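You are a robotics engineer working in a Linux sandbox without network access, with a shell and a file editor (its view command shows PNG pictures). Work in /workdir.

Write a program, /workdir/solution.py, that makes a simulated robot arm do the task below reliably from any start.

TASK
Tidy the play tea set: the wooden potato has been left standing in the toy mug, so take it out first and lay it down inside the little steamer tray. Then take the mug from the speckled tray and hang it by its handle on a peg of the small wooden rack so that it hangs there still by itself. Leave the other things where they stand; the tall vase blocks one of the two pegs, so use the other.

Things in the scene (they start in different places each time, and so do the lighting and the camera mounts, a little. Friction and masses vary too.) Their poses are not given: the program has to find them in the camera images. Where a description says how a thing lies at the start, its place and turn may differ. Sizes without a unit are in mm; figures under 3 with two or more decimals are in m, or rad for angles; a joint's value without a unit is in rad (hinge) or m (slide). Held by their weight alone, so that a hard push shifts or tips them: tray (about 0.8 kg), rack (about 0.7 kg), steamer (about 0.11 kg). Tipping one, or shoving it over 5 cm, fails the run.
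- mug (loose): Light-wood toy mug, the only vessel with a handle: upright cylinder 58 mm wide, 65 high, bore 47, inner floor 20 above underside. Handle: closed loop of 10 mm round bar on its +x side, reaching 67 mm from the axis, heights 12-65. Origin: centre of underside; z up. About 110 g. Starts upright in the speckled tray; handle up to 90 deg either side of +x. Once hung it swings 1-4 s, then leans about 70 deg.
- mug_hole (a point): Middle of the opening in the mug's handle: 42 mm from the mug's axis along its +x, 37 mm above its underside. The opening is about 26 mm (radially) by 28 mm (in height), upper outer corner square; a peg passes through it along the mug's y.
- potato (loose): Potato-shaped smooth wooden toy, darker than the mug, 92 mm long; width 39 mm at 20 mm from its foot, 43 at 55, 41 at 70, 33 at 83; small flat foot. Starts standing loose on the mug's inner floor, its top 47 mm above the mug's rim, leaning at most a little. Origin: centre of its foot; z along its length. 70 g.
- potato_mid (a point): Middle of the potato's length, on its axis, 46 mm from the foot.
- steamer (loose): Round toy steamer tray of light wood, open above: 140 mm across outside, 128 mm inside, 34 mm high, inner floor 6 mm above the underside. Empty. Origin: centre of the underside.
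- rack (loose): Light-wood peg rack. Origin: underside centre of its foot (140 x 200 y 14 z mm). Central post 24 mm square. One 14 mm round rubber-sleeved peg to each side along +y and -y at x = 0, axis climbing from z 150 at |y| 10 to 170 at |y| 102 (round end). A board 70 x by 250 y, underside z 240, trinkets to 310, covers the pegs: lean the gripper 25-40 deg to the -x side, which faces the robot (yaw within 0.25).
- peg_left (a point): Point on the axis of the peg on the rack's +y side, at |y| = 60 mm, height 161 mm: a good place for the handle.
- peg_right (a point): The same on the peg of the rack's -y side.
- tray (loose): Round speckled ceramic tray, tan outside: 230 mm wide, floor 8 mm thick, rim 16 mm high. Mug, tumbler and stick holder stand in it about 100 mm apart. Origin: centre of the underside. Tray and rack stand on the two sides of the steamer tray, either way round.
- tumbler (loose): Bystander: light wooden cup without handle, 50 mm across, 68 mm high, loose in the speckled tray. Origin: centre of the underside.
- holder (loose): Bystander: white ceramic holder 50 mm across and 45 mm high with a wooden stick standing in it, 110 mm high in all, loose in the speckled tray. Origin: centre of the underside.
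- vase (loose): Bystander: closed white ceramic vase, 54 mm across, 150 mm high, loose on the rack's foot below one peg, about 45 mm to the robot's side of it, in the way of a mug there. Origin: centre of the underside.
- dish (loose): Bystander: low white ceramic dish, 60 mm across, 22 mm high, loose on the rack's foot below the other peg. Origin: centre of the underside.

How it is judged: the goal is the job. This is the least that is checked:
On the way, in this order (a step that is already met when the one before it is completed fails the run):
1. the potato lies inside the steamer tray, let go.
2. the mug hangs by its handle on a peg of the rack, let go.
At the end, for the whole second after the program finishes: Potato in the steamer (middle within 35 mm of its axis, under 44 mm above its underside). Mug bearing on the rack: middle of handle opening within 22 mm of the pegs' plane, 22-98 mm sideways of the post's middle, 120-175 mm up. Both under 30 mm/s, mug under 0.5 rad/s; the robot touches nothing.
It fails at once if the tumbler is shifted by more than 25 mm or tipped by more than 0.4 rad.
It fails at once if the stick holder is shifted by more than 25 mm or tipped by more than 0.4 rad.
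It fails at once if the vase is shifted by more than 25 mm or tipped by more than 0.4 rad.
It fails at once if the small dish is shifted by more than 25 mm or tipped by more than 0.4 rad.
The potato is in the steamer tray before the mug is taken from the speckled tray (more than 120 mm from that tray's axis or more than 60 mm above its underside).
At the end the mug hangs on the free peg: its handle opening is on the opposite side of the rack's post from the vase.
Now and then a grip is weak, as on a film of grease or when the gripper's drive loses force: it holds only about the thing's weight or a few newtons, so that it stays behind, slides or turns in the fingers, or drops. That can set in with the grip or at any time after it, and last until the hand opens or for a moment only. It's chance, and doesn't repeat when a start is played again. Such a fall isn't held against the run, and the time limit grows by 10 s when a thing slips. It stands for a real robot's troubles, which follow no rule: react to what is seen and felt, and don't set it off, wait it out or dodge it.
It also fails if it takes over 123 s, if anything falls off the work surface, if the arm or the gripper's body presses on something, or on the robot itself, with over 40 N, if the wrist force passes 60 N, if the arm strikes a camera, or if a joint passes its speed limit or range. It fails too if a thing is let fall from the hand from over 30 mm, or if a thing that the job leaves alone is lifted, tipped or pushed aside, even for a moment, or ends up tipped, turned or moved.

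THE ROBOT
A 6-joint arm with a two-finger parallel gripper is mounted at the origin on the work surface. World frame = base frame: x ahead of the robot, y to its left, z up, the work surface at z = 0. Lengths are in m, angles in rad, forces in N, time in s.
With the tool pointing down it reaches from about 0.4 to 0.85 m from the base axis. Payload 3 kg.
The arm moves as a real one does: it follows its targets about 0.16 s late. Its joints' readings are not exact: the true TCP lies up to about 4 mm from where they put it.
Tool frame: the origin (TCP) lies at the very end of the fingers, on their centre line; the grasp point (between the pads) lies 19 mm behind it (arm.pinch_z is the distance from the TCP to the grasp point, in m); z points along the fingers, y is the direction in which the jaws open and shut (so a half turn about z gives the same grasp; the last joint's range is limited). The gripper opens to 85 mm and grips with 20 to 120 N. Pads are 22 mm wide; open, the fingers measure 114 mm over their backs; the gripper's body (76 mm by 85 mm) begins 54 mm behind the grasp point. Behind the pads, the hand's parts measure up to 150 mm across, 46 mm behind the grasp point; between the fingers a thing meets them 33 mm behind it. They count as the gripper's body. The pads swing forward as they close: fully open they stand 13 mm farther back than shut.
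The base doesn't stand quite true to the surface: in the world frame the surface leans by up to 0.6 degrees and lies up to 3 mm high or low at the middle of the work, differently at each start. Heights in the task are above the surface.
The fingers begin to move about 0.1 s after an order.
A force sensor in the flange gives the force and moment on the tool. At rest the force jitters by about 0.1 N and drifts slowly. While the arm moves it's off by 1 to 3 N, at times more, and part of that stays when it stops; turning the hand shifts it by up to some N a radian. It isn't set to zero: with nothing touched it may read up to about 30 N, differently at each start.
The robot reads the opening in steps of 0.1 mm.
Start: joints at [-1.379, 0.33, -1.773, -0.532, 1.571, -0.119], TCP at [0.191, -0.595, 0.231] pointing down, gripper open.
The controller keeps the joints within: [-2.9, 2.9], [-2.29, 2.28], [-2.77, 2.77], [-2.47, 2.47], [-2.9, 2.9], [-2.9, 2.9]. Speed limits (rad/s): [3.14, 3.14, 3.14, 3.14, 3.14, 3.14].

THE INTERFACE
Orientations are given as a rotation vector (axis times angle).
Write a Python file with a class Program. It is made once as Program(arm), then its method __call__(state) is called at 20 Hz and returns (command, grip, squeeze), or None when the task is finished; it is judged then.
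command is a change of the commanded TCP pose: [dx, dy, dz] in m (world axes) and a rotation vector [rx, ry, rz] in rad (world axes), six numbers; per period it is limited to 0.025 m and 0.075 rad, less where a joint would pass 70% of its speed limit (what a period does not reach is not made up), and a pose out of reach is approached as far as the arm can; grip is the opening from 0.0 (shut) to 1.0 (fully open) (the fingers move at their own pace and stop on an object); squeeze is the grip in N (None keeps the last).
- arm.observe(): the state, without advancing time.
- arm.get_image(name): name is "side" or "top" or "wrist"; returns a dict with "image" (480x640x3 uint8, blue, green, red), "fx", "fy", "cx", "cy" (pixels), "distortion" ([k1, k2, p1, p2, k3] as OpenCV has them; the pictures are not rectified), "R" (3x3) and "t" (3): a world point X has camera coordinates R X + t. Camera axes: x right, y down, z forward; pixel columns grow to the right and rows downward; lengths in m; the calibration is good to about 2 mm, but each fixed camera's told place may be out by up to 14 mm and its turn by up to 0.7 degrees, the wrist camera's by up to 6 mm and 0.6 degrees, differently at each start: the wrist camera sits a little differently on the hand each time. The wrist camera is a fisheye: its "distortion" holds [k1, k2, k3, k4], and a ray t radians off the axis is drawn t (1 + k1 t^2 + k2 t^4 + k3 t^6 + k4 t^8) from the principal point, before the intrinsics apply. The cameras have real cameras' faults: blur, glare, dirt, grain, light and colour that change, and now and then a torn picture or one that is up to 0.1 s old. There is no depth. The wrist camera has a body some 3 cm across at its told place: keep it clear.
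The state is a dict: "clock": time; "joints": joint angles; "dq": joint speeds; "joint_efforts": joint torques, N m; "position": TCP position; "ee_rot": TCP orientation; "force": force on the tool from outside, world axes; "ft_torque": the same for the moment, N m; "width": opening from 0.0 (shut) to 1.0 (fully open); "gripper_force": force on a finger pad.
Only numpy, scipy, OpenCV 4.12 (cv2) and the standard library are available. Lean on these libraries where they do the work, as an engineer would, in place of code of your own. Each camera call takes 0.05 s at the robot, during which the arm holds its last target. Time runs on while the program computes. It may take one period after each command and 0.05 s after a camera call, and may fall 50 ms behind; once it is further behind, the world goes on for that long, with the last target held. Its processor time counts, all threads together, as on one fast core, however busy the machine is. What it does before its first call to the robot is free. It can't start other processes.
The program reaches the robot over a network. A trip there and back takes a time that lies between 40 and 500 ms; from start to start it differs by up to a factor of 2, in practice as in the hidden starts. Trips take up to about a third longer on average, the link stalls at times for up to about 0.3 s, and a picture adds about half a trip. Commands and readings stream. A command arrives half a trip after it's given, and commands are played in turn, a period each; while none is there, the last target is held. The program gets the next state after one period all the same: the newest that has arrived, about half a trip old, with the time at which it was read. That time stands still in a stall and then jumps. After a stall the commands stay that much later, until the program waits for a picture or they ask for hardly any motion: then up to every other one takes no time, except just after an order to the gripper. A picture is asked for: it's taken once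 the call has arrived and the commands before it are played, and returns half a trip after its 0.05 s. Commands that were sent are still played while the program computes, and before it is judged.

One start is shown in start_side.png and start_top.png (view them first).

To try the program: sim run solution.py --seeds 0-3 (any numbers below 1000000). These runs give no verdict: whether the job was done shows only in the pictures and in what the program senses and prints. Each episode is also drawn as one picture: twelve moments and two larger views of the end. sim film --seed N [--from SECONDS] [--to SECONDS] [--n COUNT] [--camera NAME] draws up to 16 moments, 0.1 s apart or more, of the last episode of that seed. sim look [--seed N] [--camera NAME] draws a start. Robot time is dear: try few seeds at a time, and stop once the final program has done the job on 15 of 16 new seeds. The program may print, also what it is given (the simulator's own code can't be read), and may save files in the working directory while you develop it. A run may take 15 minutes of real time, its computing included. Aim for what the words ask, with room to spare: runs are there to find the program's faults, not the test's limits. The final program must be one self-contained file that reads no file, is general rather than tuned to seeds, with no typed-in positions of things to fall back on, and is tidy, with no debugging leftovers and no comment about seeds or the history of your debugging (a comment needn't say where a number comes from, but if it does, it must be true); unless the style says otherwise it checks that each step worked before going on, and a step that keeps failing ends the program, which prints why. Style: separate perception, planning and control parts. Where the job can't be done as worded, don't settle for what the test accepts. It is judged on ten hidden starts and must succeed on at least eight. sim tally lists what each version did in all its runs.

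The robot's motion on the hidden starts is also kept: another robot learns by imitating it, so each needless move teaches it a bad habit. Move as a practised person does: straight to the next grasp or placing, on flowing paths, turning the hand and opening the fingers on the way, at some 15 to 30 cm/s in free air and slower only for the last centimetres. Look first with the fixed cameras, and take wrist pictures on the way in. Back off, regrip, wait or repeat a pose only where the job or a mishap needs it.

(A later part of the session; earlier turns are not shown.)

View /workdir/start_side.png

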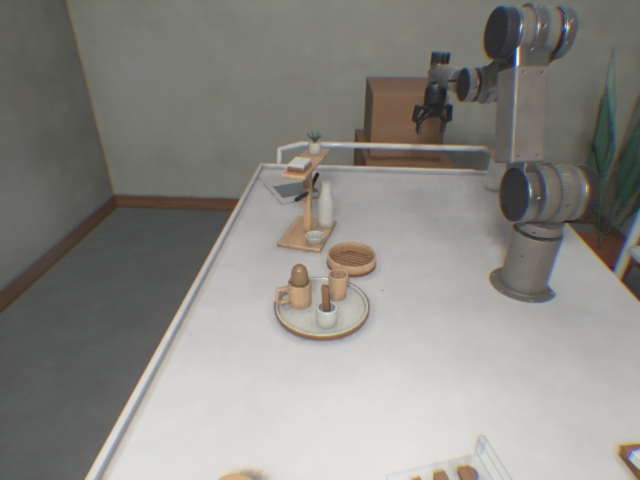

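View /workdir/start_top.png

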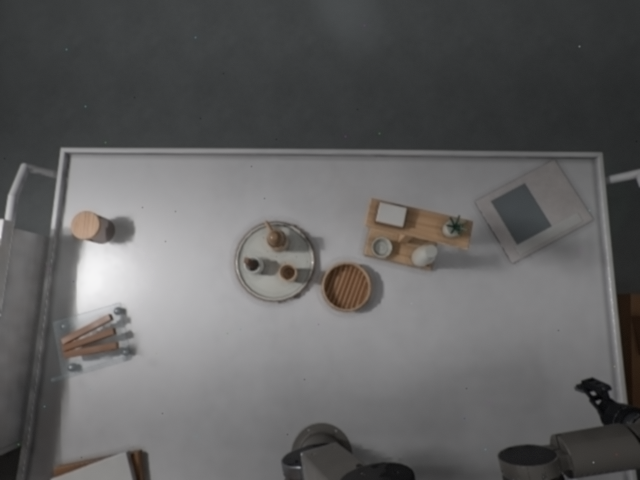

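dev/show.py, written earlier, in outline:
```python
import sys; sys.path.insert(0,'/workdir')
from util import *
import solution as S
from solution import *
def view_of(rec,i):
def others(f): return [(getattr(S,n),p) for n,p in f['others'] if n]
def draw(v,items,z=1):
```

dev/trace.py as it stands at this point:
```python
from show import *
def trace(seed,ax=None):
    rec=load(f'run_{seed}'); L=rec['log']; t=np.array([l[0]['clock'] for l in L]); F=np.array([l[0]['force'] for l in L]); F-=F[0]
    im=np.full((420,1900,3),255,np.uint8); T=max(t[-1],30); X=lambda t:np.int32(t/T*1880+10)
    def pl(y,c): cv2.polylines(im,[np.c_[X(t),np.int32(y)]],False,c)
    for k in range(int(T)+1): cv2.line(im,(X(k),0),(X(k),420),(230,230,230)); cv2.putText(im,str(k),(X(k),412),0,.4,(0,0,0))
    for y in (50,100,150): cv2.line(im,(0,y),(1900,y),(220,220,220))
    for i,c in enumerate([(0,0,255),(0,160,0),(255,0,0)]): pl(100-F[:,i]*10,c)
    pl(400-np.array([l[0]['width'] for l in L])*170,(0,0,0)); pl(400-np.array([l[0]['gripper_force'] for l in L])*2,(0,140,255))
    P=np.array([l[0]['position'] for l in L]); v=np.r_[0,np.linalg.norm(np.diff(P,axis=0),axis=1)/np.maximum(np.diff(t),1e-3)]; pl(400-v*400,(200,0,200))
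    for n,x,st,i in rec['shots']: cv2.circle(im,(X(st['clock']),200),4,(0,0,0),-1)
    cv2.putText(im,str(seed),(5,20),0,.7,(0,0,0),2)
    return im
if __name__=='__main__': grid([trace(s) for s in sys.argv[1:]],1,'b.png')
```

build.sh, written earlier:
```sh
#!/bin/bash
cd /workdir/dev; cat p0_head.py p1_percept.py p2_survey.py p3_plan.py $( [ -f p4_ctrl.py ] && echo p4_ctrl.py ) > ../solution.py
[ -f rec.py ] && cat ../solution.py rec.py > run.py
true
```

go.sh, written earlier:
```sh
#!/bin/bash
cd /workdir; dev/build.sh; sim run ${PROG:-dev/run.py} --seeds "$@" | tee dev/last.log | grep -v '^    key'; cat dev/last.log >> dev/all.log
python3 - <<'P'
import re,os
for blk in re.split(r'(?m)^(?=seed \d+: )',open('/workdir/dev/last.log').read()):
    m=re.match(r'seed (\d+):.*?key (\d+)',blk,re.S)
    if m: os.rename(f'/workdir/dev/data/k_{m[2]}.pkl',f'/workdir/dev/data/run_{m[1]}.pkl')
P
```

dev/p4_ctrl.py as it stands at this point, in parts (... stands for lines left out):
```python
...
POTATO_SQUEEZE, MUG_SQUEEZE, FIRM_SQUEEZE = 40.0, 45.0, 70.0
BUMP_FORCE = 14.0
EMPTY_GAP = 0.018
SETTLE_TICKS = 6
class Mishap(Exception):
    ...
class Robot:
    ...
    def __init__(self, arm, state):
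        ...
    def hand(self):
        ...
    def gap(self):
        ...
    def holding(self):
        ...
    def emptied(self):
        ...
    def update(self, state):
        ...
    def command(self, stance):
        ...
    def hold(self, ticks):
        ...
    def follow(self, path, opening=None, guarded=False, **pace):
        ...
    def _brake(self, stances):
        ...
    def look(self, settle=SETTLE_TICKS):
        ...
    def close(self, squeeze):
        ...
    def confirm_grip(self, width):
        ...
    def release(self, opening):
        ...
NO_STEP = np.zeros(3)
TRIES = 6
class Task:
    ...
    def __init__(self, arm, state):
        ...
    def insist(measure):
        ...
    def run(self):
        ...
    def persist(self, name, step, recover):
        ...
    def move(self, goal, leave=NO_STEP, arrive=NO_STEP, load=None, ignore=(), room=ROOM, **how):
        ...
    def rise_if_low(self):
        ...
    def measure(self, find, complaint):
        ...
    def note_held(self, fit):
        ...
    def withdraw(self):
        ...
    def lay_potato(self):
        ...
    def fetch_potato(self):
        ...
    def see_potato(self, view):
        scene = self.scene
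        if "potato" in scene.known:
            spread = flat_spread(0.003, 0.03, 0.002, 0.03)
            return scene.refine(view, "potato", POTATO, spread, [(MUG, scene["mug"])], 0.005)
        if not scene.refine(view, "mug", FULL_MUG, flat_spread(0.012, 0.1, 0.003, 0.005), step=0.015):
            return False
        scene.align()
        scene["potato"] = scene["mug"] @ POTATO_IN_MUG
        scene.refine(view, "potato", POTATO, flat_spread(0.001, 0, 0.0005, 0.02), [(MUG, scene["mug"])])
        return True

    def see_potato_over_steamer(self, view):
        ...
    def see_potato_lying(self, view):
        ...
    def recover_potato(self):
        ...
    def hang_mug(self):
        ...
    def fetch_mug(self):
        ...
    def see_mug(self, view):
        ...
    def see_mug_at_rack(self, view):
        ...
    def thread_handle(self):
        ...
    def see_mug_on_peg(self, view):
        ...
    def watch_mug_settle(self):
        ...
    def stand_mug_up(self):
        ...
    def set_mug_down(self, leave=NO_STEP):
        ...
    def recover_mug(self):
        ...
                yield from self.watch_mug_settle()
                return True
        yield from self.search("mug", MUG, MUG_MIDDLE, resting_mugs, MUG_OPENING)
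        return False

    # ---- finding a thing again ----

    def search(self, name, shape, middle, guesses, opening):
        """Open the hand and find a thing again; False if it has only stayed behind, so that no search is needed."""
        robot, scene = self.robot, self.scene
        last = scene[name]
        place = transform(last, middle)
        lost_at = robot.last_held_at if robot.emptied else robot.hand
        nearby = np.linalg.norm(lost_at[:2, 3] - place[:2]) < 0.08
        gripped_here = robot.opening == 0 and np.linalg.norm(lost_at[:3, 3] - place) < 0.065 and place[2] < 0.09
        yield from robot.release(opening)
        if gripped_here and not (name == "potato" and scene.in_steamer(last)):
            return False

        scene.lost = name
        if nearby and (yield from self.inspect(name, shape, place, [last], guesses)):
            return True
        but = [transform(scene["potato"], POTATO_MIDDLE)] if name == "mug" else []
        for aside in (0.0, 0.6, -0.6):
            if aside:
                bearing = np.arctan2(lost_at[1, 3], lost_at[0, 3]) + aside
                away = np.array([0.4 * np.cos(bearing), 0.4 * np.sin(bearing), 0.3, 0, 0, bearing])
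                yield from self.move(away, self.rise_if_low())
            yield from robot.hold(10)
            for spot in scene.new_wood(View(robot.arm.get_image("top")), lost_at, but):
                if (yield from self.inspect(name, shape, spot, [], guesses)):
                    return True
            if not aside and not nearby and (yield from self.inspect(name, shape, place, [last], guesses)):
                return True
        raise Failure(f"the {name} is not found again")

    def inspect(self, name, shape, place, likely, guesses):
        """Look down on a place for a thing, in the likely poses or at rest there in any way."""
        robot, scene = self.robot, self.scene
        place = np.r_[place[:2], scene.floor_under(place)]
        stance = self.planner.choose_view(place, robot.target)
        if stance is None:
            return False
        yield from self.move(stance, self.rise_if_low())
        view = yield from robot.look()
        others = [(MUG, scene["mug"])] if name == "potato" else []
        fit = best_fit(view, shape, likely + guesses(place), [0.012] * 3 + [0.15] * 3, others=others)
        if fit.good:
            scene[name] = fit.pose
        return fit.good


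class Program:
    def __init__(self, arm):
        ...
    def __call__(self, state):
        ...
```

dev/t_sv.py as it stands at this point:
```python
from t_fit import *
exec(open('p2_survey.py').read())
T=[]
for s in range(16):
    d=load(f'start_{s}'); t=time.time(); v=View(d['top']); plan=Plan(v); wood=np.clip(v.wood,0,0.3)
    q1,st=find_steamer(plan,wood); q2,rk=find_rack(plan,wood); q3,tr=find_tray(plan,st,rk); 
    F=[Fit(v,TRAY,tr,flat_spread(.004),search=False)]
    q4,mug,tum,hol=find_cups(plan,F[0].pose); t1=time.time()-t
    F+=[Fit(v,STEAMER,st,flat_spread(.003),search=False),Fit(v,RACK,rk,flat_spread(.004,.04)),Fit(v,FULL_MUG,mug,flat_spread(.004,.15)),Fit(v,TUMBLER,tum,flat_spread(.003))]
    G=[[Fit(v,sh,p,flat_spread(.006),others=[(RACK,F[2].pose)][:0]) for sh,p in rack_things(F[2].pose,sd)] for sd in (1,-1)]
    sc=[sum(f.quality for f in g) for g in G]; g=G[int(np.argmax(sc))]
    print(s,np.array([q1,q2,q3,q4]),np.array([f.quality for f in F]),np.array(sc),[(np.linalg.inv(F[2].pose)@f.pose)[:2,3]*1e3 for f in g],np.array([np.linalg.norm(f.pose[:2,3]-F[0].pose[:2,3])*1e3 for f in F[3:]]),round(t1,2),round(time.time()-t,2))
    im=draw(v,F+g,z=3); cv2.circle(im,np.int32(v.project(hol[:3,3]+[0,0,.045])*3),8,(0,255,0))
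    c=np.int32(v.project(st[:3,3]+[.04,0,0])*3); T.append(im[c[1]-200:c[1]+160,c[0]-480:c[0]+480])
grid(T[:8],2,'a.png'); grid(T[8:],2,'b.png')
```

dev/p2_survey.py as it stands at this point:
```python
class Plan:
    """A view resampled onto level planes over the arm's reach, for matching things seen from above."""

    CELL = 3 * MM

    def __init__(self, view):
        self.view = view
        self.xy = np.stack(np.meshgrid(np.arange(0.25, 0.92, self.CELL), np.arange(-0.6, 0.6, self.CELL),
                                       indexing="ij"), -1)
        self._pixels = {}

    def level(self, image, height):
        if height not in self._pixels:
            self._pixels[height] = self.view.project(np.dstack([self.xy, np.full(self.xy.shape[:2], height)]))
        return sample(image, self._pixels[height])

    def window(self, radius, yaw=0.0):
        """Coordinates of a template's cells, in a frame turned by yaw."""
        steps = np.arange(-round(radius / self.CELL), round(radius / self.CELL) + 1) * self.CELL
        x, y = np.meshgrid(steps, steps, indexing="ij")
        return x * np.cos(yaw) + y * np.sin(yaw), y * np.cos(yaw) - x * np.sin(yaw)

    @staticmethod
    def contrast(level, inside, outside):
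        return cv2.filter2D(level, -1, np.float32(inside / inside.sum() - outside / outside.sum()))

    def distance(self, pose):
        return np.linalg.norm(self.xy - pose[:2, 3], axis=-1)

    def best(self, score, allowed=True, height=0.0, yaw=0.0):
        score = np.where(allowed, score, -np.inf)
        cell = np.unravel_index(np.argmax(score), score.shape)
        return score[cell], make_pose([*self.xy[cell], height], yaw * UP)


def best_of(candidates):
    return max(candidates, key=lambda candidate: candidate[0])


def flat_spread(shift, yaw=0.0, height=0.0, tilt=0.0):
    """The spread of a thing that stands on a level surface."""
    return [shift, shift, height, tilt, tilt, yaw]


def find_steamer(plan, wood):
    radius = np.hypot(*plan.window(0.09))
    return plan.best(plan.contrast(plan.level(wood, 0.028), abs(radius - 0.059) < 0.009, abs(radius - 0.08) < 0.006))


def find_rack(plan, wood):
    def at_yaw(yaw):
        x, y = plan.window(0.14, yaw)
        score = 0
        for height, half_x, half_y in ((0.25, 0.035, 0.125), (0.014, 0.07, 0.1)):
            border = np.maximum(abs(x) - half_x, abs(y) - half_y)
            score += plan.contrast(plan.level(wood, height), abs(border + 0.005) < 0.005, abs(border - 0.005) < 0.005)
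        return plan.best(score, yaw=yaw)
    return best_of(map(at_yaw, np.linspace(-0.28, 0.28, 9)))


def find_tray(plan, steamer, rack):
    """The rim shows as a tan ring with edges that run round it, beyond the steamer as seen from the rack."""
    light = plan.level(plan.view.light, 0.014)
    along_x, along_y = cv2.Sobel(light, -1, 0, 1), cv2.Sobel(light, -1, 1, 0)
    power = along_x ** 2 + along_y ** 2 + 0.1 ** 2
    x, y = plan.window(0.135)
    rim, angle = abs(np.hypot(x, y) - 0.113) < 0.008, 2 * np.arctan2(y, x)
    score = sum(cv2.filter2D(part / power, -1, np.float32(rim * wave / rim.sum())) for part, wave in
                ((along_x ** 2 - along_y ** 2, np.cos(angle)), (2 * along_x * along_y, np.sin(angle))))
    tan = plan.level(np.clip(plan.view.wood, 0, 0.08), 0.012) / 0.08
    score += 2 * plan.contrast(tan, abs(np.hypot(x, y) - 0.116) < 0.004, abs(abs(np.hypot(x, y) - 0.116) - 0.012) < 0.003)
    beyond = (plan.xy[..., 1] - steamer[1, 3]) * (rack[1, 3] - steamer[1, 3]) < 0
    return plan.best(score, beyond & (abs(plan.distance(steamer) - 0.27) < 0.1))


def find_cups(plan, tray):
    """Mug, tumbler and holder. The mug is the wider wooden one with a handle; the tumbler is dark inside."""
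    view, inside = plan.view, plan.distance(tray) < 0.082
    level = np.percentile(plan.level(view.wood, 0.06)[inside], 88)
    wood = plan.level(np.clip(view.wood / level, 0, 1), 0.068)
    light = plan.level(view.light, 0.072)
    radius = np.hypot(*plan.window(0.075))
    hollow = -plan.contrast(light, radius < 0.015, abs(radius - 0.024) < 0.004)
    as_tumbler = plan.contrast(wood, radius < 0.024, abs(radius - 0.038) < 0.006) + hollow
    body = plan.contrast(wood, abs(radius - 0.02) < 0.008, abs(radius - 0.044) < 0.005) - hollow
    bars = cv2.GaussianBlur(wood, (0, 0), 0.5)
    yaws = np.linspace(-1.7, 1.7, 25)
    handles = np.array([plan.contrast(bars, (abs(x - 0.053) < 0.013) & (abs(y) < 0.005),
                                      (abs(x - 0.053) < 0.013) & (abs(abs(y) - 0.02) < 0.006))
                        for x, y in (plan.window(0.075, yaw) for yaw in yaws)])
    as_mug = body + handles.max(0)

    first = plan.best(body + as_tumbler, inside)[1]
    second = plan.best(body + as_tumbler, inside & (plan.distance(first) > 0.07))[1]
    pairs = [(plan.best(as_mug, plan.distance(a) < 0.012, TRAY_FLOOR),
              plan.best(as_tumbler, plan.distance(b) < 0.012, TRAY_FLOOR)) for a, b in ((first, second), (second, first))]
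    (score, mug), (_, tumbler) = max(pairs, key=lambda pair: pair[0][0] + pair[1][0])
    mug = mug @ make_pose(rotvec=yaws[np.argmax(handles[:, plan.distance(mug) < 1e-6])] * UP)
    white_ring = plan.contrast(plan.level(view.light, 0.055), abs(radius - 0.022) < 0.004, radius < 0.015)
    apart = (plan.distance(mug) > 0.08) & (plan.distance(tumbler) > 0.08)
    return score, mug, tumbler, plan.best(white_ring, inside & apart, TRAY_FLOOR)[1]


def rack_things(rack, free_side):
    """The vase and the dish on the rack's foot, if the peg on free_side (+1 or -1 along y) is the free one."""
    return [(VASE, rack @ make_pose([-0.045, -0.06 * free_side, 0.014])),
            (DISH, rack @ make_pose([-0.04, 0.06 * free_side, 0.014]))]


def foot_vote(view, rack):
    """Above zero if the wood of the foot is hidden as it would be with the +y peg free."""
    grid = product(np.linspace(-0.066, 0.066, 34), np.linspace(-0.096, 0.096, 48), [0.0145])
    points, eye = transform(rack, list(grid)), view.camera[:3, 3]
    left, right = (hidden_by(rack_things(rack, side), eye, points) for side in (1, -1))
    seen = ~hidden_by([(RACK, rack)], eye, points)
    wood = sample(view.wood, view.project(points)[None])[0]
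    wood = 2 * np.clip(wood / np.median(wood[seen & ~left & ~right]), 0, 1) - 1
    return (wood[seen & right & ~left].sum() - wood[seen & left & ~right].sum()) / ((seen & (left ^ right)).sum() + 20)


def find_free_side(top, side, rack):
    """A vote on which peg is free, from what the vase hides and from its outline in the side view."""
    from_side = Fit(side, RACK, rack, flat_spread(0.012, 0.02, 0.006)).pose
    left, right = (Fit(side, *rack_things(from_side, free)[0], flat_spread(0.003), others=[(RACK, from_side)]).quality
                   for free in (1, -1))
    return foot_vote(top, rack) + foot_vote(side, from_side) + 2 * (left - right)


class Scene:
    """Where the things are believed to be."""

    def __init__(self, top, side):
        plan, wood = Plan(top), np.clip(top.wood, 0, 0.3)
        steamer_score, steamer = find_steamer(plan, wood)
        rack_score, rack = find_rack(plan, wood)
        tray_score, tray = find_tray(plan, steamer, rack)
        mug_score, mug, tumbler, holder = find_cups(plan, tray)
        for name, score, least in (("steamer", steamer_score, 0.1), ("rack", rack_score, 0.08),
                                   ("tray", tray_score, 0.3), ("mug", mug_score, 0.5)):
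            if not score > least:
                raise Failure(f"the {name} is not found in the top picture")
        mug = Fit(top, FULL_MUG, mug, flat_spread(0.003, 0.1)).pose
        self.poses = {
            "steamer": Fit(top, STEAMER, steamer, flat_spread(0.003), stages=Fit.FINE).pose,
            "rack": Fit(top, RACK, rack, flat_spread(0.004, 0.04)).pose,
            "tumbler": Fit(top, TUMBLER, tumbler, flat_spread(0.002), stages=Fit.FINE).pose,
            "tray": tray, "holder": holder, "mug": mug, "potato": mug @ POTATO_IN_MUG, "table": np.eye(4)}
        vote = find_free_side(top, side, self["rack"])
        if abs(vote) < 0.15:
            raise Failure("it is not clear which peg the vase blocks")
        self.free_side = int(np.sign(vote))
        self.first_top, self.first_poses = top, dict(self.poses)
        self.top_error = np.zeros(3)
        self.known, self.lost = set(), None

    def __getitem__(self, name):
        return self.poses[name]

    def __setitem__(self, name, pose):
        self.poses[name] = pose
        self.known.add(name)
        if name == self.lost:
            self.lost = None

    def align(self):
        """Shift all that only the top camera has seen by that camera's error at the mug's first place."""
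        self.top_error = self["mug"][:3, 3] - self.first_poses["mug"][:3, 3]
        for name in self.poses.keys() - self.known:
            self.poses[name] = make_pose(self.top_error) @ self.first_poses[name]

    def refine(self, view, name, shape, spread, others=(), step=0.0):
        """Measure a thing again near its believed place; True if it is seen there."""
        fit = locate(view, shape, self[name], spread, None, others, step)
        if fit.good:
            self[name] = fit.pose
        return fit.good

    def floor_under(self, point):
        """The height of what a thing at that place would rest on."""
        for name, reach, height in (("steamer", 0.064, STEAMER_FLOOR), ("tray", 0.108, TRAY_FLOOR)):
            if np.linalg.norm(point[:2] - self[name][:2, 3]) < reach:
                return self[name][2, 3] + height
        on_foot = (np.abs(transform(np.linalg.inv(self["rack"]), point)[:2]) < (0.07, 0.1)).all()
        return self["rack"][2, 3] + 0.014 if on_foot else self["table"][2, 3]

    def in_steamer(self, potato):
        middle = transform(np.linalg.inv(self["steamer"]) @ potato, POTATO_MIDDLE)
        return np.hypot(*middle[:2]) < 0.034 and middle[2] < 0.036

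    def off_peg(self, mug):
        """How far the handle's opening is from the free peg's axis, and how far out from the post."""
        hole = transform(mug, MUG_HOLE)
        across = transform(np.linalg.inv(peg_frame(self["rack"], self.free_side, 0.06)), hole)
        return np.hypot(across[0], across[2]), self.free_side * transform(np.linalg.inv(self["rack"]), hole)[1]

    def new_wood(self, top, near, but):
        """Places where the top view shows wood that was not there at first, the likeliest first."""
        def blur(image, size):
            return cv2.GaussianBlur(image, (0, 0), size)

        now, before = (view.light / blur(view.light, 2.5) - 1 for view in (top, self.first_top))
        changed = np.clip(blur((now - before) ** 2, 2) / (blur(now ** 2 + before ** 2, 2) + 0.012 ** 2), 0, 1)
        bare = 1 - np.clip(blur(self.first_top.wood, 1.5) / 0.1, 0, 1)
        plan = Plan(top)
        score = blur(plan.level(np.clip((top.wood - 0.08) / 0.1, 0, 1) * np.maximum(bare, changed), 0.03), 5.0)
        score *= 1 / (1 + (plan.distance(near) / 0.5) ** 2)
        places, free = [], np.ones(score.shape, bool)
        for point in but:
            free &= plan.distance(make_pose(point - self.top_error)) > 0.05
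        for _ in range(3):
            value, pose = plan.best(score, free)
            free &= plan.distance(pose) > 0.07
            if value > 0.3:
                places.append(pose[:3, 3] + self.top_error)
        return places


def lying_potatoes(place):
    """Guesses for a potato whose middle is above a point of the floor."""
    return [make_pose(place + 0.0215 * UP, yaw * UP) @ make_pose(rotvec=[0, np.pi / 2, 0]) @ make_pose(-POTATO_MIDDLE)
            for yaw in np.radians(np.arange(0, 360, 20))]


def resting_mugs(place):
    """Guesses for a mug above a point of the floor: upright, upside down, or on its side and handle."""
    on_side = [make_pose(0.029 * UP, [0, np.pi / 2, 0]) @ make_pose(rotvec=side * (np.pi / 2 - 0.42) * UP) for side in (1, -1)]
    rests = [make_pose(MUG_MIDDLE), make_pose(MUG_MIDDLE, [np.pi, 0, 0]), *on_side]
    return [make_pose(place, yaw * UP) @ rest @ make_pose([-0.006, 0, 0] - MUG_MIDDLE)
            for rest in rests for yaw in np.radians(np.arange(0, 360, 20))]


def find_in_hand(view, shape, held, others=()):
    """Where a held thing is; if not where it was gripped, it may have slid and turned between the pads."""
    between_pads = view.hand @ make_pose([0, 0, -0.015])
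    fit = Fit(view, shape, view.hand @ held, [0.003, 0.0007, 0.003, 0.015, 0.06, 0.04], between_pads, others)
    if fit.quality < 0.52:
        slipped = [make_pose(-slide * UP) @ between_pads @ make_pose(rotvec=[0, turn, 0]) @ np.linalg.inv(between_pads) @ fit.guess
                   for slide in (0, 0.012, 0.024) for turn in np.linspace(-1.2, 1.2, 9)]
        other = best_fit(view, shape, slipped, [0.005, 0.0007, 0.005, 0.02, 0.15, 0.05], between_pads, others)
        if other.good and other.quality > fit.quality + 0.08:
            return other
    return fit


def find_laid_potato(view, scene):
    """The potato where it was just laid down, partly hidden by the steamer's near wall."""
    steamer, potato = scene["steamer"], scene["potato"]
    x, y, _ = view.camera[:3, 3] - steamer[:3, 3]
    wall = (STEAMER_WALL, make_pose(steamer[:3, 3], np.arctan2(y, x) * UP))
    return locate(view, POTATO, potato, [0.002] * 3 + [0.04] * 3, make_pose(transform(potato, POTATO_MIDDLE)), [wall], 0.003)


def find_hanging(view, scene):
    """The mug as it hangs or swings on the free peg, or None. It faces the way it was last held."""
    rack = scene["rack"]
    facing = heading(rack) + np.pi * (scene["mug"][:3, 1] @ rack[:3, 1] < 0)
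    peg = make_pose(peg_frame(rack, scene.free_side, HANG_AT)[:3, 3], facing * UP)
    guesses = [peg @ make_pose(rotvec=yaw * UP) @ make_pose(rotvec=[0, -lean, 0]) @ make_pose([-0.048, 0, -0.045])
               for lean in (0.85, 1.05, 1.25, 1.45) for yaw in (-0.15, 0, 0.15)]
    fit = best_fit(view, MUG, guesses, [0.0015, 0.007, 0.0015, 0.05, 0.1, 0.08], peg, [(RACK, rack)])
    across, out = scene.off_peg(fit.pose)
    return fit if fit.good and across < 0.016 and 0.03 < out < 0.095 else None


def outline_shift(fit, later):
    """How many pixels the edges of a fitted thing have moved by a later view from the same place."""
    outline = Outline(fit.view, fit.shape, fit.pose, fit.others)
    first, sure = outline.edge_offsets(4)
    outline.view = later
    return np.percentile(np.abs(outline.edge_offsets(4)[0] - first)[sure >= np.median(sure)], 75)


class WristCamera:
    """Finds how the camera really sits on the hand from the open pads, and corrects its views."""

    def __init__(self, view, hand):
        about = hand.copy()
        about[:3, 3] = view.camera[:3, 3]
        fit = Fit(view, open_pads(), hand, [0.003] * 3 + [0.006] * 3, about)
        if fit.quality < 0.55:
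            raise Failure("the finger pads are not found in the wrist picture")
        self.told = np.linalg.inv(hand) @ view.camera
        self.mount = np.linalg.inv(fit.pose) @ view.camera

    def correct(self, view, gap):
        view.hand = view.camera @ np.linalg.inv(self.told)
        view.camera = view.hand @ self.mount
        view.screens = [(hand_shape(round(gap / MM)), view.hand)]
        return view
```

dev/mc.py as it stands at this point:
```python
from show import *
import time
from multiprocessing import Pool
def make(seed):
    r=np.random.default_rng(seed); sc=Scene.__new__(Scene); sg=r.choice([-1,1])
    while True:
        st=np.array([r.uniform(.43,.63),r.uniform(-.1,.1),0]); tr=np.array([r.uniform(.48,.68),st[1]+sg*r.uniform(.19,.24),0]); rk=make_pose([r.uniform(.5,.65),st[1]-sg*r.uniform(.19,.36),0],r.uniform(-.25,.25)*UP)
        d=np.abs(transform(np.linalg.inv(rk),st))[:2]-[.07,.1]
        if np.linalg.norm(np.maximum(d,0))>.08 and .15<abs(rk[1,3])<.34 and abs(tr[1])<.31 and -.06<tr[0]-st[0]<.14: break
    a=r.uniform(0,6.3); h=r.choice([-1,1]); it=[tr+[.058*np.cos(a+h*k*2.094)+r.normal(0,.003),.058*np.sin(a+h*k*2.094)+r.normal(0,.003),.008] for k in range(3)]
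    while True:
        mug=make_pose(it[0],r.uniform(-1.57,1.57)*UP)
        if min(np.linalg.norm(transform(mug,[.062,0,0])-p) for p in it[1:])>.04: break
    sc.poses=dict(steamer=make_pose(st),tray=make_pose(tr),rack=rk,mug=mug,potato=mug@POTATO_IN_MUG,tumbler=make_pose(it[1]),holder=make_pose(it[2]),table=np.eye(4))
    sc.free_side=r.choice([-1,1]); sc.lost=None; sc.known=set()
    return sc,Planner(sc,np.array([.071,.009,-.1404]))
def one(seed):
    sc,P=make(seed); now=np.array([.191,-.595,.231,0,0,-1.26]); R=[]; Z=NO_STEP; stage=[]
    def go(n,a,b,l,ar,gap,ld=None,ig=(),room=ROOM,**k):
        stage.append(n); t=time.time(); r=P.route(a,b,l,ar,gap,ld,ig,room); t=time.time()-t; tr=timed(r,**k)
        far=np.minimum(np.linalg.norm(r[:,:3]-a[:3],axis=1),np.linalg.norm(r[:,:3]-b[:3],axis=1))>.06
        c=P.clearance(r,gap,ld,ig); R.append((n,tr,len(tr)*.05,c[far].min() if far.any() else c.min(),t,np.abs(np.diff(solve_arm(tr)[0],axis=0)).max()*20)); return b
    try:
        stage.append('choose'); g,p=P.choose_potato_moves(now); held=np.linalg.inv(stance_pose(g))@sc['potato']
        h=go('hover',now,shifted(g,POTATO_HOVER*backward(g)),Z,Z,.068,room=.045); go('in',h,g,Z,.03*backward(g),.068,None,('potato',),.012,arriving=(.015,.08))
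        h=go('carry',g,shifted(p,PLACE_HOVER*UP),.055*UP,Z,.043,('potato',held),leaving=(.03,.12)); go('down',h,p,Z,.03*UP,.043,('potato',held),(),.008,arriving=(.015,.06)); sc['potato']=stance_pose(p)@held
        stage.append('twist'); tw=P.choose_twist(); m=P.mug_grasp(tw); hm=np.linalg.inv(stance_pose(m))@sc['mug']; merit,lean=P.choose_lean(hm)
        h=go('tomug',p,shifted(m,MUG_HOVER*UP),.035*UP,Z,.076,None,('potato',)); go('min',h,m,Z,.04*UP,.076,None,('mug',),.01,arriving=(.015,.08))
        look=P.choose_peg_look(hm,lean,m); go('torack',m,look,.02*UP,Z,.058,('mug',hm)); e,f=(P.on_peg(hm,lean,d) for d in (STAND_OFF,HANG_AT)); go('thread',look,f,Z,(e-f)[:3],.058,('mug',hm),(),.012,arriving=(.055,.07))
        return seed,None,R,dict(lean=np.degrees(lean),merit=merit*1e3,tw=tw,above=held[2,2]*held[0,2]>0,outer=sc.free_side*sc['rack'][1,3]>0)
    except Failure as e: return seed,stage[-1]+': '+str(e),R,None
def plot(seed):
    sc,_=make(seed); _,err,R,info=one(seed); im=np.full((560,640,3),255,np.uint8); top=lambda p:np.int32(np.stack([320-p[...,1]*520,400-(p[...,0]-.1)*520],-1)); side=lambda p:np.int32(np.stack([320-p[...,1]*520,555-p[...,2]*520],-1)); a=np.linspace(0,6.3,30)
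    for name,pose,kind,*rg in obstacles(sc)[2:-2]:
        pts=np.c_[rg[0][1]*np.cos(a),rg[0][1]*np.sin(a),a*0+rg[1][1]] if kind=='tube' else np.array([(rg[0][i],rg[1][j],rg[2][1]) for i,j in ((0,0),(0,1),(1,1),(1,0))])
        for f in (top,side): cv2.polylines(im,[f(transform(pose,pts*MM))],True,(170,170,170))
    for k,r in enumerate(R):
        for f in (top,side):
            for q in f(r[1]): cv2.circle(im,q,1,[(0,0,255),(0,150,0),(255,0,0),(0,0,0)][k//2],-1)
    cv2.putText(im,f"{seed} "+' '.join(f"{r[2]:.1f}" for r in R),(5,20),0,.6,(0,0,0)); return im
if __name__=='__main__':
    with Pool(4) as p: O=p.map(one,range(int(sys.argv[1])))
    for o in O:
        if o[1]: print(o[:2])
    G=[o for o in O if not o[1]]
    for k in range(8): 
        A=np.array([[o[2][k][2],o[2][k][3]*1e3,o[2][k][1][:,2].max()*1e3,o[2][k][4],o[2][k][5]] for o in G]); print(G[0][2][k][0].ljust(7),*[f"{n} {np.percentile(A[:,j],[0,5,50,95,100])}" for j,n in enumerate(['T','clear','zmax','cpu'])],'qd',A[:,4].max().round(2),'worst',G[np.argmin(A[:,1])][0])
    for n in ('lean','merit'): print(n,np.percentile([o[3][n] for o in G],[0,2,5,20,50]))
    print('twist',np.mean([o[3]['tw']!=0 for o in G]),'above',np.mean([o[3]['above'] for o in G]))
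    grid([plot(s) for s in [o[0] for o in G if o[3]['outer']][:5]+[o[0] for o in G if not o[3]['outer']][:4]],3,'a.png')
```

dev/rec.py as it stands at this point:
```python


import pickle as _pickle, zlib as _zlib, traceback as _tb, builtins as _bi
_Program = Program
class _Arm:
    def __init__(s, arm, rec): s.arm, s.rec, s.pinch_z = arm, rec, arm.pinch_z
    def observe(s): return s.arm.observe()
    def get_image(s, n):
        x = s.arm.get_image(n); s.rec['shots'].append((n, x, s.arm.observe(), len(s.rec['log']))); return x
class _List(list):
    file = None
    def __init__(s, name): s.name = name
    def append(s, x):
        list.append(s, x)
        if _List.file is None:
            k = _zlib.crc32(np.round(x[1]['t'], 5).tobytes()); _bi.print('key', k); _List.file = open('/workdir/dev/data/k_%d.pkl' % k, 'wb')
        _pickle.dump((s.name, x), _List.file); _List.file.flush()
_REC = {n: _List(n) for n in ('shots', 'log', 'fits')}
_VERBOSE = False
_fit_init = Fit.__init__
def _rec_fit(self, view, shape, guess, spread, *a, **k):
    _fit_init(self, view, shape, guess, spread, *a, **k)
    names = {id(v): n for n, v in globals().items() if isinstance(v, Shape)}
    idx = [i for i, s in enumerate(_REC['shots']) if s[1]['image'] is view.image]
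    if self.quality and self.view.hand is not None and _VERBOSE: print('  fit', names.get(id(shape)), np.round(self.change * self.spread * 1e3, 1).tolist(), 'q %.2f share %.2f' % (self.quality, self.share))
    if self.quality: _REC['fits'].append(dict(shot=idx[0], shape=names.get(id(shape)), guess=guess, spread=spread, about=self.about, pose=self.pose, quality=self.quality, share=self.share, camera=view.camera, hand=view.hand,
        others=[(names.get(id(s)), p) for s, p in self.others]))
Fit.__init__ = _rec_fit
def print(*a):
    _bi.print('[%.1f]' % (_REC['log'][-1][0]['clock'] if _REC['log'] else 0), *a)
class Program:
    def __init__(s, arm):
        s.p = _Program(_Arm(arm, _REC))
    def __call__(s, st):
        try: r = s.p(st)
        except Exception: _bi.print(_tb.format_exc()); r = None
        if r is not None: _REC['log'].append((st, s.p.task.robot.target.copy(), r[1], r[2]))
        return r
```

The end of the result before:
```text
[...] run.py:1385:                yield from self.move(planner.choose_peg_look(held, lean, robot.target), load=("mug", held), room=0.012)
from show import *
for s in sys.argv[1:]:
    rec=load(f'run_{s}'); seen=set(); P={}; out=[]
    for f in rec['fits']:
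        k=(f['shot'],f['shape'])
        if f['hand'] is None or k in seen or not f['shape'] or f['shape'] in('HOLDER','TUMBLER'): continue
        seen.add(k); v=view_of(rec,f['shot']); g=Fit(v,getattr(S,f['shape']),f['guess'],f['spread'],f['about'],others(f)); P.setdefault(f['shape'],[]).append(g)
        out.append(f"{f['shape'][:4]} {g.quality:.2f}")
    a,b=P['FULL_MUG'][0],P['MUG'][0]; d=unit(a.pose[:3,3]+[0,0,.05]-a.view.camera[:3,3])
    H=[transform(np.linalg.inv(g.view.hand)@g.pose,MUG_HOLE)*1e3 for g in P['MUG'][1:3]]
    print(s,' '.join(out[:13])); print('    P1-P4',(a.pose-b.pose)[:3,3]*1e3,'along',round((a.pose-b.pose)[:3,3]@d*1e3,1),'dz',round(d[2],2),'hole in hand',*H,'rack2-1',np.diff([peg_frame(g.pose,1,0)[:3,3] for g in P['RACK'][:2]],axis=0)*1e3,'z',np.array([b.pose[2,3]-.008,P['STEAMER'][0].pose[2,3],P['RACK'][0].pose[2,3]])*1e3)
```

```bash
cd /workdir/dev && python3 - <<'P'
s=open('p4_ctrl.py').read()
a=s.index('    def search(self'); b=s.index('    def inspect(self')
s=s[:a]+'''    def search(self, name, shape, middle, guesses, opening):
        """Open the hand and find a thing again. False if it has only stayed behind and needs no search."""
        robot, scene = self.robot, self.scene
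        last = scene[name]
        place = transform(last, middle)
        lost_at = (robot.last_held_at if robot.emptied else robot.hand)[:3, 3]
        stayed = robot.opening == 0 and np.linalg.norm(lost_at - place) < 0.065 and place[2] < 0.09
        yield from robot.release(opening)
        if stayed and not (name == "potato" and scene.in_steamer(last)):
            return False

        scene.lost = name
        if np.linalg.norm((lost_at - place)[:2]) > 0.08:
            place = lost_at
        if np.linalg.norm(robot.target[:2] - place[:2]) < 0.1 and (yield from self.inspect(name, shape, place, guesses)):
            return True
        other = transform(scene["potato"], POTATO_MIDDLE) if name == "mug" else scene["mug"][:3, 3]
        for aside in (0.0, 0.6, -0.6):
            if aside:
                bearing = np.arctan2(lost_at[1], lost_at[0]) + aside
                away = np.array([0.4 * np.cos(bearing), 0.4 * np.sin(bearing), 0.3, 0, 0, bearing])
                yield from self.move(away, self.rise_if_low())
            yield from robot.hold(SETTLE_TICKS)
            for spot in scene.new_wood(View(robot.arm.get_image("top")), lost_at, other):
                if (yield from self.inspect(name, shape, spot, guesses)):
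                    return True
        raise Failure(f"the {name} is not found again")

'''+s[b:]
s=s.replace('''    def inspect(self, name, shape, place, likely, guesses):
        """Look down on a place for a thing, in the likely poses or at rest there in any way."""''','''    def inspect(self, name, shape, place, guesses):
        """Look down on a place for a thing, at rest there in any way or where it last was."""''')
s=s.replace("likely + guesses(place)","[scene[name], *guesses(place)]")
open('p4_ctrl.py','w').write(s)
def sub(path, old, new):
    s=open(path).read(); assert s.count(old)==1,(path,old,s.count(old)); open(path,'w').write(s.replace(old,new))
sub('p2_survey.py','plan.distance(near) / 0.5','plan.distance(make_pose(near)) / 0.5')
sub('p2_survey.py','''        places, free = [], np.ones(score.shape, bool)
        for point in but:
            free &= plan.distance(make_pose(point - self.top_error)) > 0.05
''','''        places, free = [], plan.distance(make_pose(but - self.top_error)) > 0.045
''')
sub('p2_survey.py','"""Places where the top view shows wood that was not there at first, the likeliest first."""','"""Places, but for one, where the top view shows wood that was not there at first; the likeliest first."""')
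sub('mc.py','choose_peg_look(hm,lean,m)','choose_peg_look(hm,m)')
sub('rec.py','''        if r is not None: _REC''','''        if r is not None and _FAULT: r = _inject(s.p.task, r)
        if r is not None: _REC''')
open('rec.py','a').write('''_FAULT = []   # (thing, ticks after the grip, ticks open)
_S = dict(n=0, left=0)
def _inject(task, r):
    rb = task.robot
    _S['n'] = _S['n'] + 1 if rb.grip_gap else 0
    f = _FAULT[0]
    if rb.grip_gap and (rb.grip_gap > 0.05) == (f[0] == 'mug') and _S['n'] >= f[1] and not _S['left']:
        _S['left'] = f[2]; _S['gap'] = rb.grip_gap + (f[3] if len(f) > 3 else 0.006); print('INJECT', f, rb.target.round(3))
    if _S['left']:
        _S['left'] -= 1
        if not _S['left']: _FAULT.pop(0)
        return r[0], _S['gap'] / JAW_SPAN, r[2]
    return r
''')
P
cat > fault.sh <<'EOF'
#!/bin/bash
# fault.sh seed "[('mug',20,8)]"
cd /workdir; dev/build.sh; (cat dev/run.py; echo "_FAULT = $2") > dev/inject.py; PROG=dev/inject.py dev/go.sh $1 $3
EOF
chmod +x fault.sh; ./go.sh 13-15
```

```text
seed 13: ran (29.32 s, 1.22 s of it while the program computed)
  peaks (forces smoothed over 0.04 s; joint_speed as a share of its limit): {'wrist_N': 9.63, 'joint_speed': 0.54}
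  printed:
    [27.3] Done: the potato lies in the steamer and the mug hangs on the free peg.
seed 14: ran (30.22 s, 1.19 s of it while the program computed)
  peaks (forces smoothed over 0.04 s; joint_speed as a share of its limit): {'wrist_N': 9.36, 'joint_speed': 0.53}
  printed:
    [27.7] Done: the potato lies in the steamer and the mug hangs on the free peg.
seed 15: ran (29.9 s, 1.32 s of it while the program computed)
  peaks (forces smoothed over 0.04 s; joint_speed as a share of its limit): {'wrist_N': 9.62, 'joint_speed': 0.53}
  printed:
    [27.4] Done: the potato lies in the steamer and the mug hangs on the free peg.
seed 13 drawn, picture: /workdir/pics/film_36_13.png
seed 14 drawn, picture: /workdir/pics/film_36_14.png
seed 15 drawn, picture: /workdir/pics/film_36_15.png
3 run
```

```bash
cd /workdir/dev && ./fault.sh 16 "[('potato',2,14),('potato',32,5),('mug',2,14),('mug',30,5)]"
```

```text
seed 16: ran (44.53 s, 3.05 s of it while the program computed)
  peaks (forces smoothed over 0.04 s; joint_speed as a share of its limit): {'wrist_N': 11.14, 'joint_speed': 0.53}
  printed:
    [7.4] INJECT ('potato', 2, 14) [ 0.475  0.196  0.084 -0.203  0.759  0.262]
    [8.8] INJECT ('potato', 32, 5) [0.444 0.084 0.113 0.475 0.077 1.005]
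    [9.1] Trouble with the potato: it slipped out of the fingers.
    [25.1] INJECT ('mug', 2, 14) [ 0.485  0.196  0.043 -0.    -0.     0.673]
    [26.5] INJECT ('mug', 30, 5) [ 0.49  -0.103  0.153 -0.037 -0.499  0.026]
    [26.7] Trouble with the mug: it slipped out of the fingers.
    [42.7] Done: the potato lies in the steamer and the mug hangs on the free peg.
seed 16 drawn, picture: /workdir/pics/film_37_16.png
1 run
```

View /workdir/pics/film_37_16.png

```bash
cd /workdir/dev && export OMP_NUM_THREADS=1 OPENBLAS_NUM_THREADS=1 && cat > shots.py <<'P'
from show import *
rec=load(f'run_{sys.argv[1]}')
for i,(n,x,st,k) in enumerate(rec['shots']):
    F=[f for f in rec['fits'] if f['shot']==i]
    best={}
    for f in F:
        if f['quality']>best.get(f['shape'],{'quality':0})['quality']: best[f['shape']]=f
    print(i,n,'%.1f'%st['clock'],np.array(st['position']).round(3).tolist(),'gap %.0f'%(st['width']*85),' '.join('%s %.2f/%.2f %s'%(k,f['quality'],f['share'],(f['pose'][:3,3]*1e3).round().astype(int).tolist()) for k,f in best.items()))
P
python3 shots.py 16; python3 trace.py 16
```

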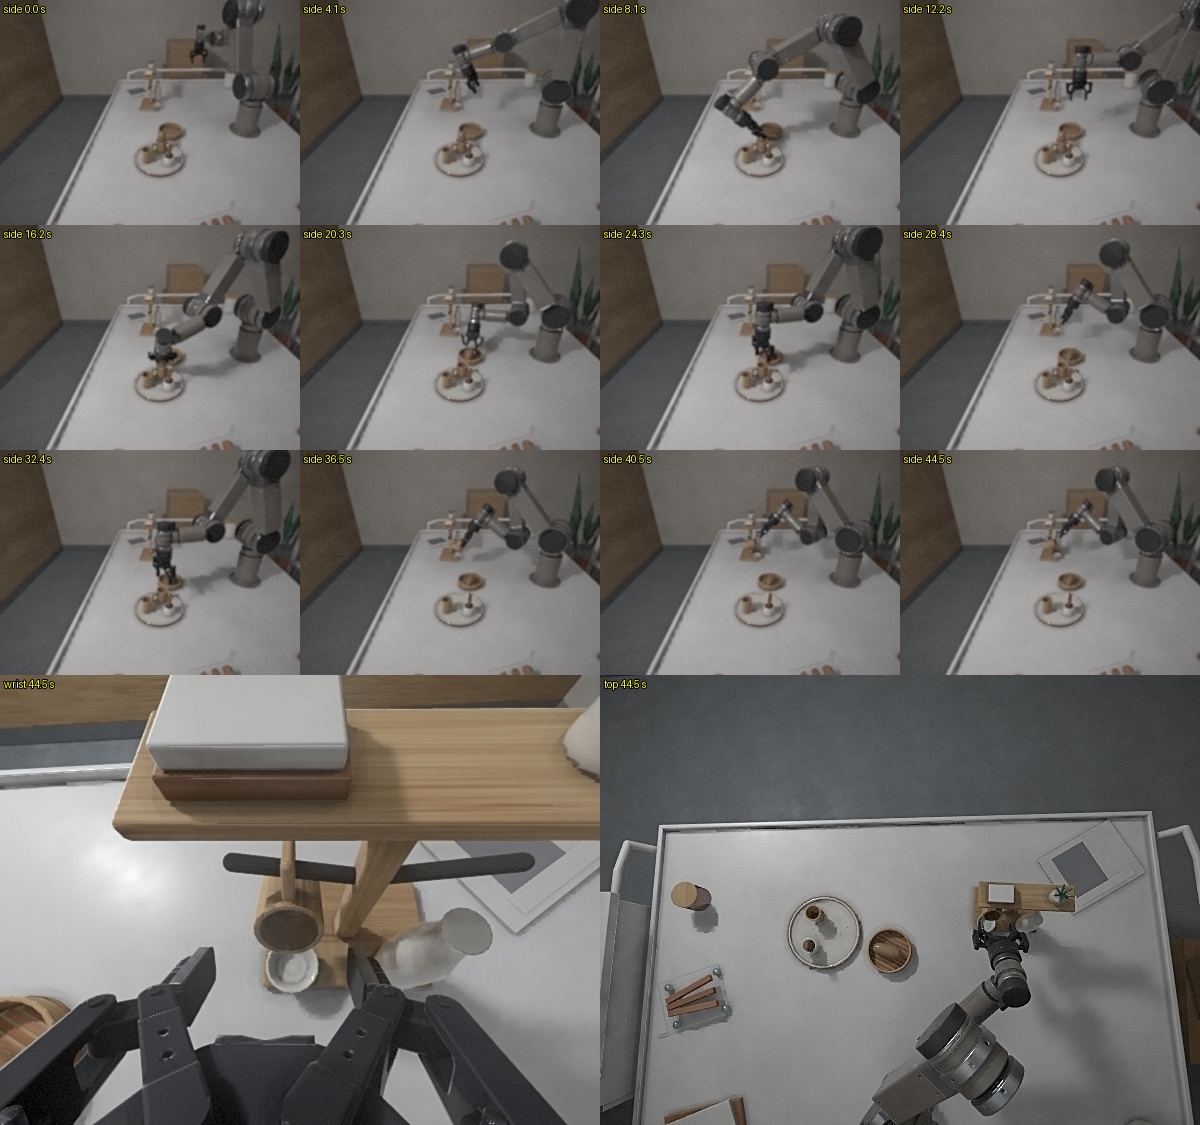

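```text
0 top 0.3 [0.191, -0.595, 0.231] gap 85 FULL_MUG 0.53/0.70 [477, 185, 8] STEAMER 0.64/1.00 [423, 29, 0] RACK 0.64/0.43 [554, -337, 0] TUMBLER 0.50/1.00 [546, 269, 8]
1 side 0.7 [0.191, -0.595, 0.231] gap 85 RACK 0.84/0.74 [574, -346, 3] VASE 0.78/1.00 [523, -405, 17]
2 wrist 1.5 [0.191, -0.595, 0.231] gap 85 None 0.88/1.00 [191, -591, 233]
3 wrist 5.8 [0.529, 0.198, 0.149] gap 68 FULL_MUG 0.86/0.61 [486, 199, 7] POTATO 0.93/0.56 [486, 199, 26]
4 top 10.3 [0.441, 0.073, 0.106] gap 68 
5 wrist 12.1 [0.399, 0.021, 0.194] gap 68 POTATO 0.65/0.52 [473, 178, 35]
6 wrist 14.4 [0.48, 0.226, 0.164] gap 68 POTATO 0.45/0.61 [480, 192, 30]
7 wrist 18.8 [0.432, 0.041, 0.089] gap 40 POTATO 0.55/0.61 [445, 85, 109] STEAMER 0.59/0.20 [438, 42, -1]
8 wrist 21.2 [0.438, 0.044, 0.027] gap 57 POTATO 0.39/0.90 [450, 93, 27]
9 wrist 23.5 [0.484, 0.197, 0.122] gap 76 MUG 0.95/0.81 [487, 198, 8] HOLDER 0.24/0.88 [455, 288, 7] TUMBLER 0.83/0.90 [558, 279, 6]
10 top 27.8 [0.49, -0.119, 0.155] gap 76 
11 wrist 29.8 [0.39, 0.011, 0.195] gap 76 MUG 0.80/0.79 [484, 200, 6]
12 wrist 32.0 [0.482, 0.198, 0.121] gap 76 MUG 0.97/0.81 [487, 199, 8] HOLDER 0.25/0.88 [455, 288, 7] TUMBLER 0.87/0.85 [558, 279, 5]
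13 wrist 36.1 [0.489, -0.149, 0.158] gap 57 MUG 0.76/0.73 [509, -149, 128] RACK 0.83/0.47 [563, -332, 1]
14 wrist 38.4 [0.536, -0.264, 0.133] gap 57 MUG 0.68/0.64 [559, -265, 107] RACK 0.94/0.41 [561, -331, 3]
15 wrist 40.1 [0.501, -0.261, 0.175] gap 74 MUG 0.80/0.67 [582, -268, 98]
16 wrist 40.8 [0.501, -0.261, 0.175] gap 74 MUG 0.69/0.63 [590, -268, 100]
17 wrist 41.4 [0.501, -0.261, 0.175] gap 74 MUG 0.65/0.67 [588, -269, 99]
18 wrist 42.1 [0.501, -0.261, 0.175] gap 74 MUG 0.69/0.65 [587, -268, 99]
19 wrist 42.6 [0.501, -0.261, 0.175] gap 74 MUG 0.71/0.65 [587, -268, 99]
20 wrist 43.1 [0.501, -0.261, 0.175] gap 74
```

```bash
cd /workdir/dev && python3 - <<'P'
def sub(path, old, new):
    s=open(path).read(); assert s.count(old)==1,(path,old,s.count(old)); open(path,'w').write(s.replace(old,new))
sub('p4_ctrl.py','''        if "potato" in scene.known:
            spread = flat_spread(0.003, 0.03, 0.002, 0.03)
            return scene.refine(view, "potato", POTATO, spread, [(MUG, scene["mug"])], 0.005)
        if not scene.refine(view, "mug", FULL_MUG, flat_spread(0.012, 0.1, 0.003, 0.005), step=0.015):
            return False
        scene.align()
        scene["potato"] = scene["mug"] @ POTATO_IN_MUG
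        scene.refine(view, "potato", POTATO, flat_spread(0.001, 0, 0.0005, 0.02), [(MUG, scene["mug"])])
        return True
''','''        if not scene.potato_in_mug():
            fit = locate(view, POTATO, scene["potato"], flat_spread(0.003, 0.05, 0.002, 0.03),
                         make_pose(transform(scene["potato"], POTATO_MIDDLE)), scene.screens("potato"), 0.005)
            return scene.accept("potato", fit)
        first_look = not scene.known
        if not scene.refine(view, "mug", FULL_MUG, flat_spread(0.012, 0.1, 0.003, 0.005), step=0.015):
            return False
        if first_look:
            scene.align()
        scene["potato"] = scene["mug"] @ POTATO_IN_MUG
        return scene.refine(view, "potato", POTATO, flat_spread(0.001, 0, 0.0005, 0.02), [(MUG, scene["mug"])])
''')
sub('p2_survey.py','''        fit = locate(view, shape, self[name], spread, None, others, step)
        if fit.good:
            self[name] = fit.pose
        return fit.good
''','''        return self.accept(name, locate(view, shape, self[name], spread, None, others, step))

    def accept(self, name, fit):
        if fit.good:
            self[name] = fit.pose
        return fit.good

    def screens(self, name):
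        """The things that may hide the named one, as (shape, pose)."""
        shapes = {"mug": MUG, "tumbler": TUMBLER, "holder": HOLDER, "rack": RACK}
        return [(shape, self[other]) for other, shape in shapes.items() if other != name]

    def potato_in_mug(self):
        return np.linalg.norm((self["potato"] - self["mug"] @ POTATO_IN_MUG)[:3, 3]) < 0.012
''')
sub('p4_ctrl.py','''        others = [(MUG, scene["mug"])] if name == "potato" else []
        fit = best_fit(view, shape, [scene[name], *guesses(place)], [0.012] * 3 + [0.15] * 3, others=others)
        if fit.good:
            scene[name] = fit.pose
        return fit.good
''','''        return scene.accept(name, find_resting(view, shape, [scene[name], *guesses(place)], place, scene.screens(name)))
''')
sub('p2_survey.py','''def find_in_hand(''','''def find_resting(view, shape, guesses, place, others):
    """A fallen thing near a place on the floor: flat on it, or else propped up by something."""
    about = make_pose(place + 0.025 * UP)
    flat = best_fit(view, shape, guesses, flat_spread(0.014, 0.15, 0.002, 0.02), about, others)
    if flat.quality > 0.65:
        return flat
    tilts = [make_pose(0.008 * UP) @ about @ make_pose(rotvec=[x, y, 0]) @ np.linalg.inv(about) @ flat.pose
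             for x, y in product((-0.35, 0, 0.35), repeat=2)]
    propped = best_fit(view, shape, tilts, flat_spread(0.008, 0.15, 0.005, 0.15), about, others)
    return propped if propped.quality > flat.quality + 0.12 else flat


def find_in_hand(''')
sub('p4_ctrl.py','''        stayed = robot.opening == 0 and np.linalg.norm(lost_at - place) < 0.065 and place[2] < 0.09
''','''        across, above = np.linalg.norm((lost_at - place)[:2]), lost_at[2] - place[2]
        stayed = robot.opening == 0 and across < 0.035 and above < 0.08 and place[2] < 0.09
''')
sub('p4_ctrl.py','''        if np.linalg.norm((lost_at - place)[:2]) > 0.08:''','''        if across > 0.08:''')
P
./fault.sh 17 "[('potato',30,4),('mug',28,4)]"; python3 shots.py 17
```

```text
seed 17: ran (17.92 s, 1.5 s of it while the program computed)
  peaks (forces smoothed over 0.04 s; joint_speed as a share of its limit): {'wrist_N': 2.91, 'joint_speed': 0.55}
  printed:
    [9.0] INJECT ('potato', 30, 4) [ 0.513 -0.078  0.133 -0.195  0.241 -0.616]
    [10.1] Trouble with the potato: it slipped out of the fingers.
    [15.2] Stopped: no way is found to move the potato without touching something.
seed 17 drawn, picture: /workdir/pics/film_38_17.png
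1 run
0 top 0.5 [0.191, -0.595, 0.231] gap 85 FULL_MUG 0.72/0.72 [583, -165, 8] STEAMER 0.52/1.00 [419, 36, 0] RACK 0.82/0.38 [565, 223, 0] TUMBLER 0.33/1.00 [491, -133, 8]
1 side 1.1 [0.191, -0.595, 0.231] gap 85 RACK 0.79/0.67 [577, 205, 4] VASE 0.60/1.00 [535, 269, 18]
2 wrist 2.2 [0.191, -0.595, 0.231] gap 85 None 0.89/1.00 [193, -597, 233]
3 wrist 5.6 [0.557, -0.119, 0.149] gap 68 FULL_MUG 0.83/0.63 [599, -183, 5] POTATO 0.79/0.58 [599, -183, 25]
4 wrist 10.8 [0.439, 0.015, 0.083] gap 0 
5 wrist 13.0 [0.475, -0.056, 0.137] gap 68 POTATO 0.40/1.00 [441, -79, 15]
6 top 14.4 [0.475, -0.058, 0.138] gap 68 
7 wrist 15.9 [0.504, -0.134, 0.146] gap 68 POTATO 0.72/0.50 [512, -139, 56]
```

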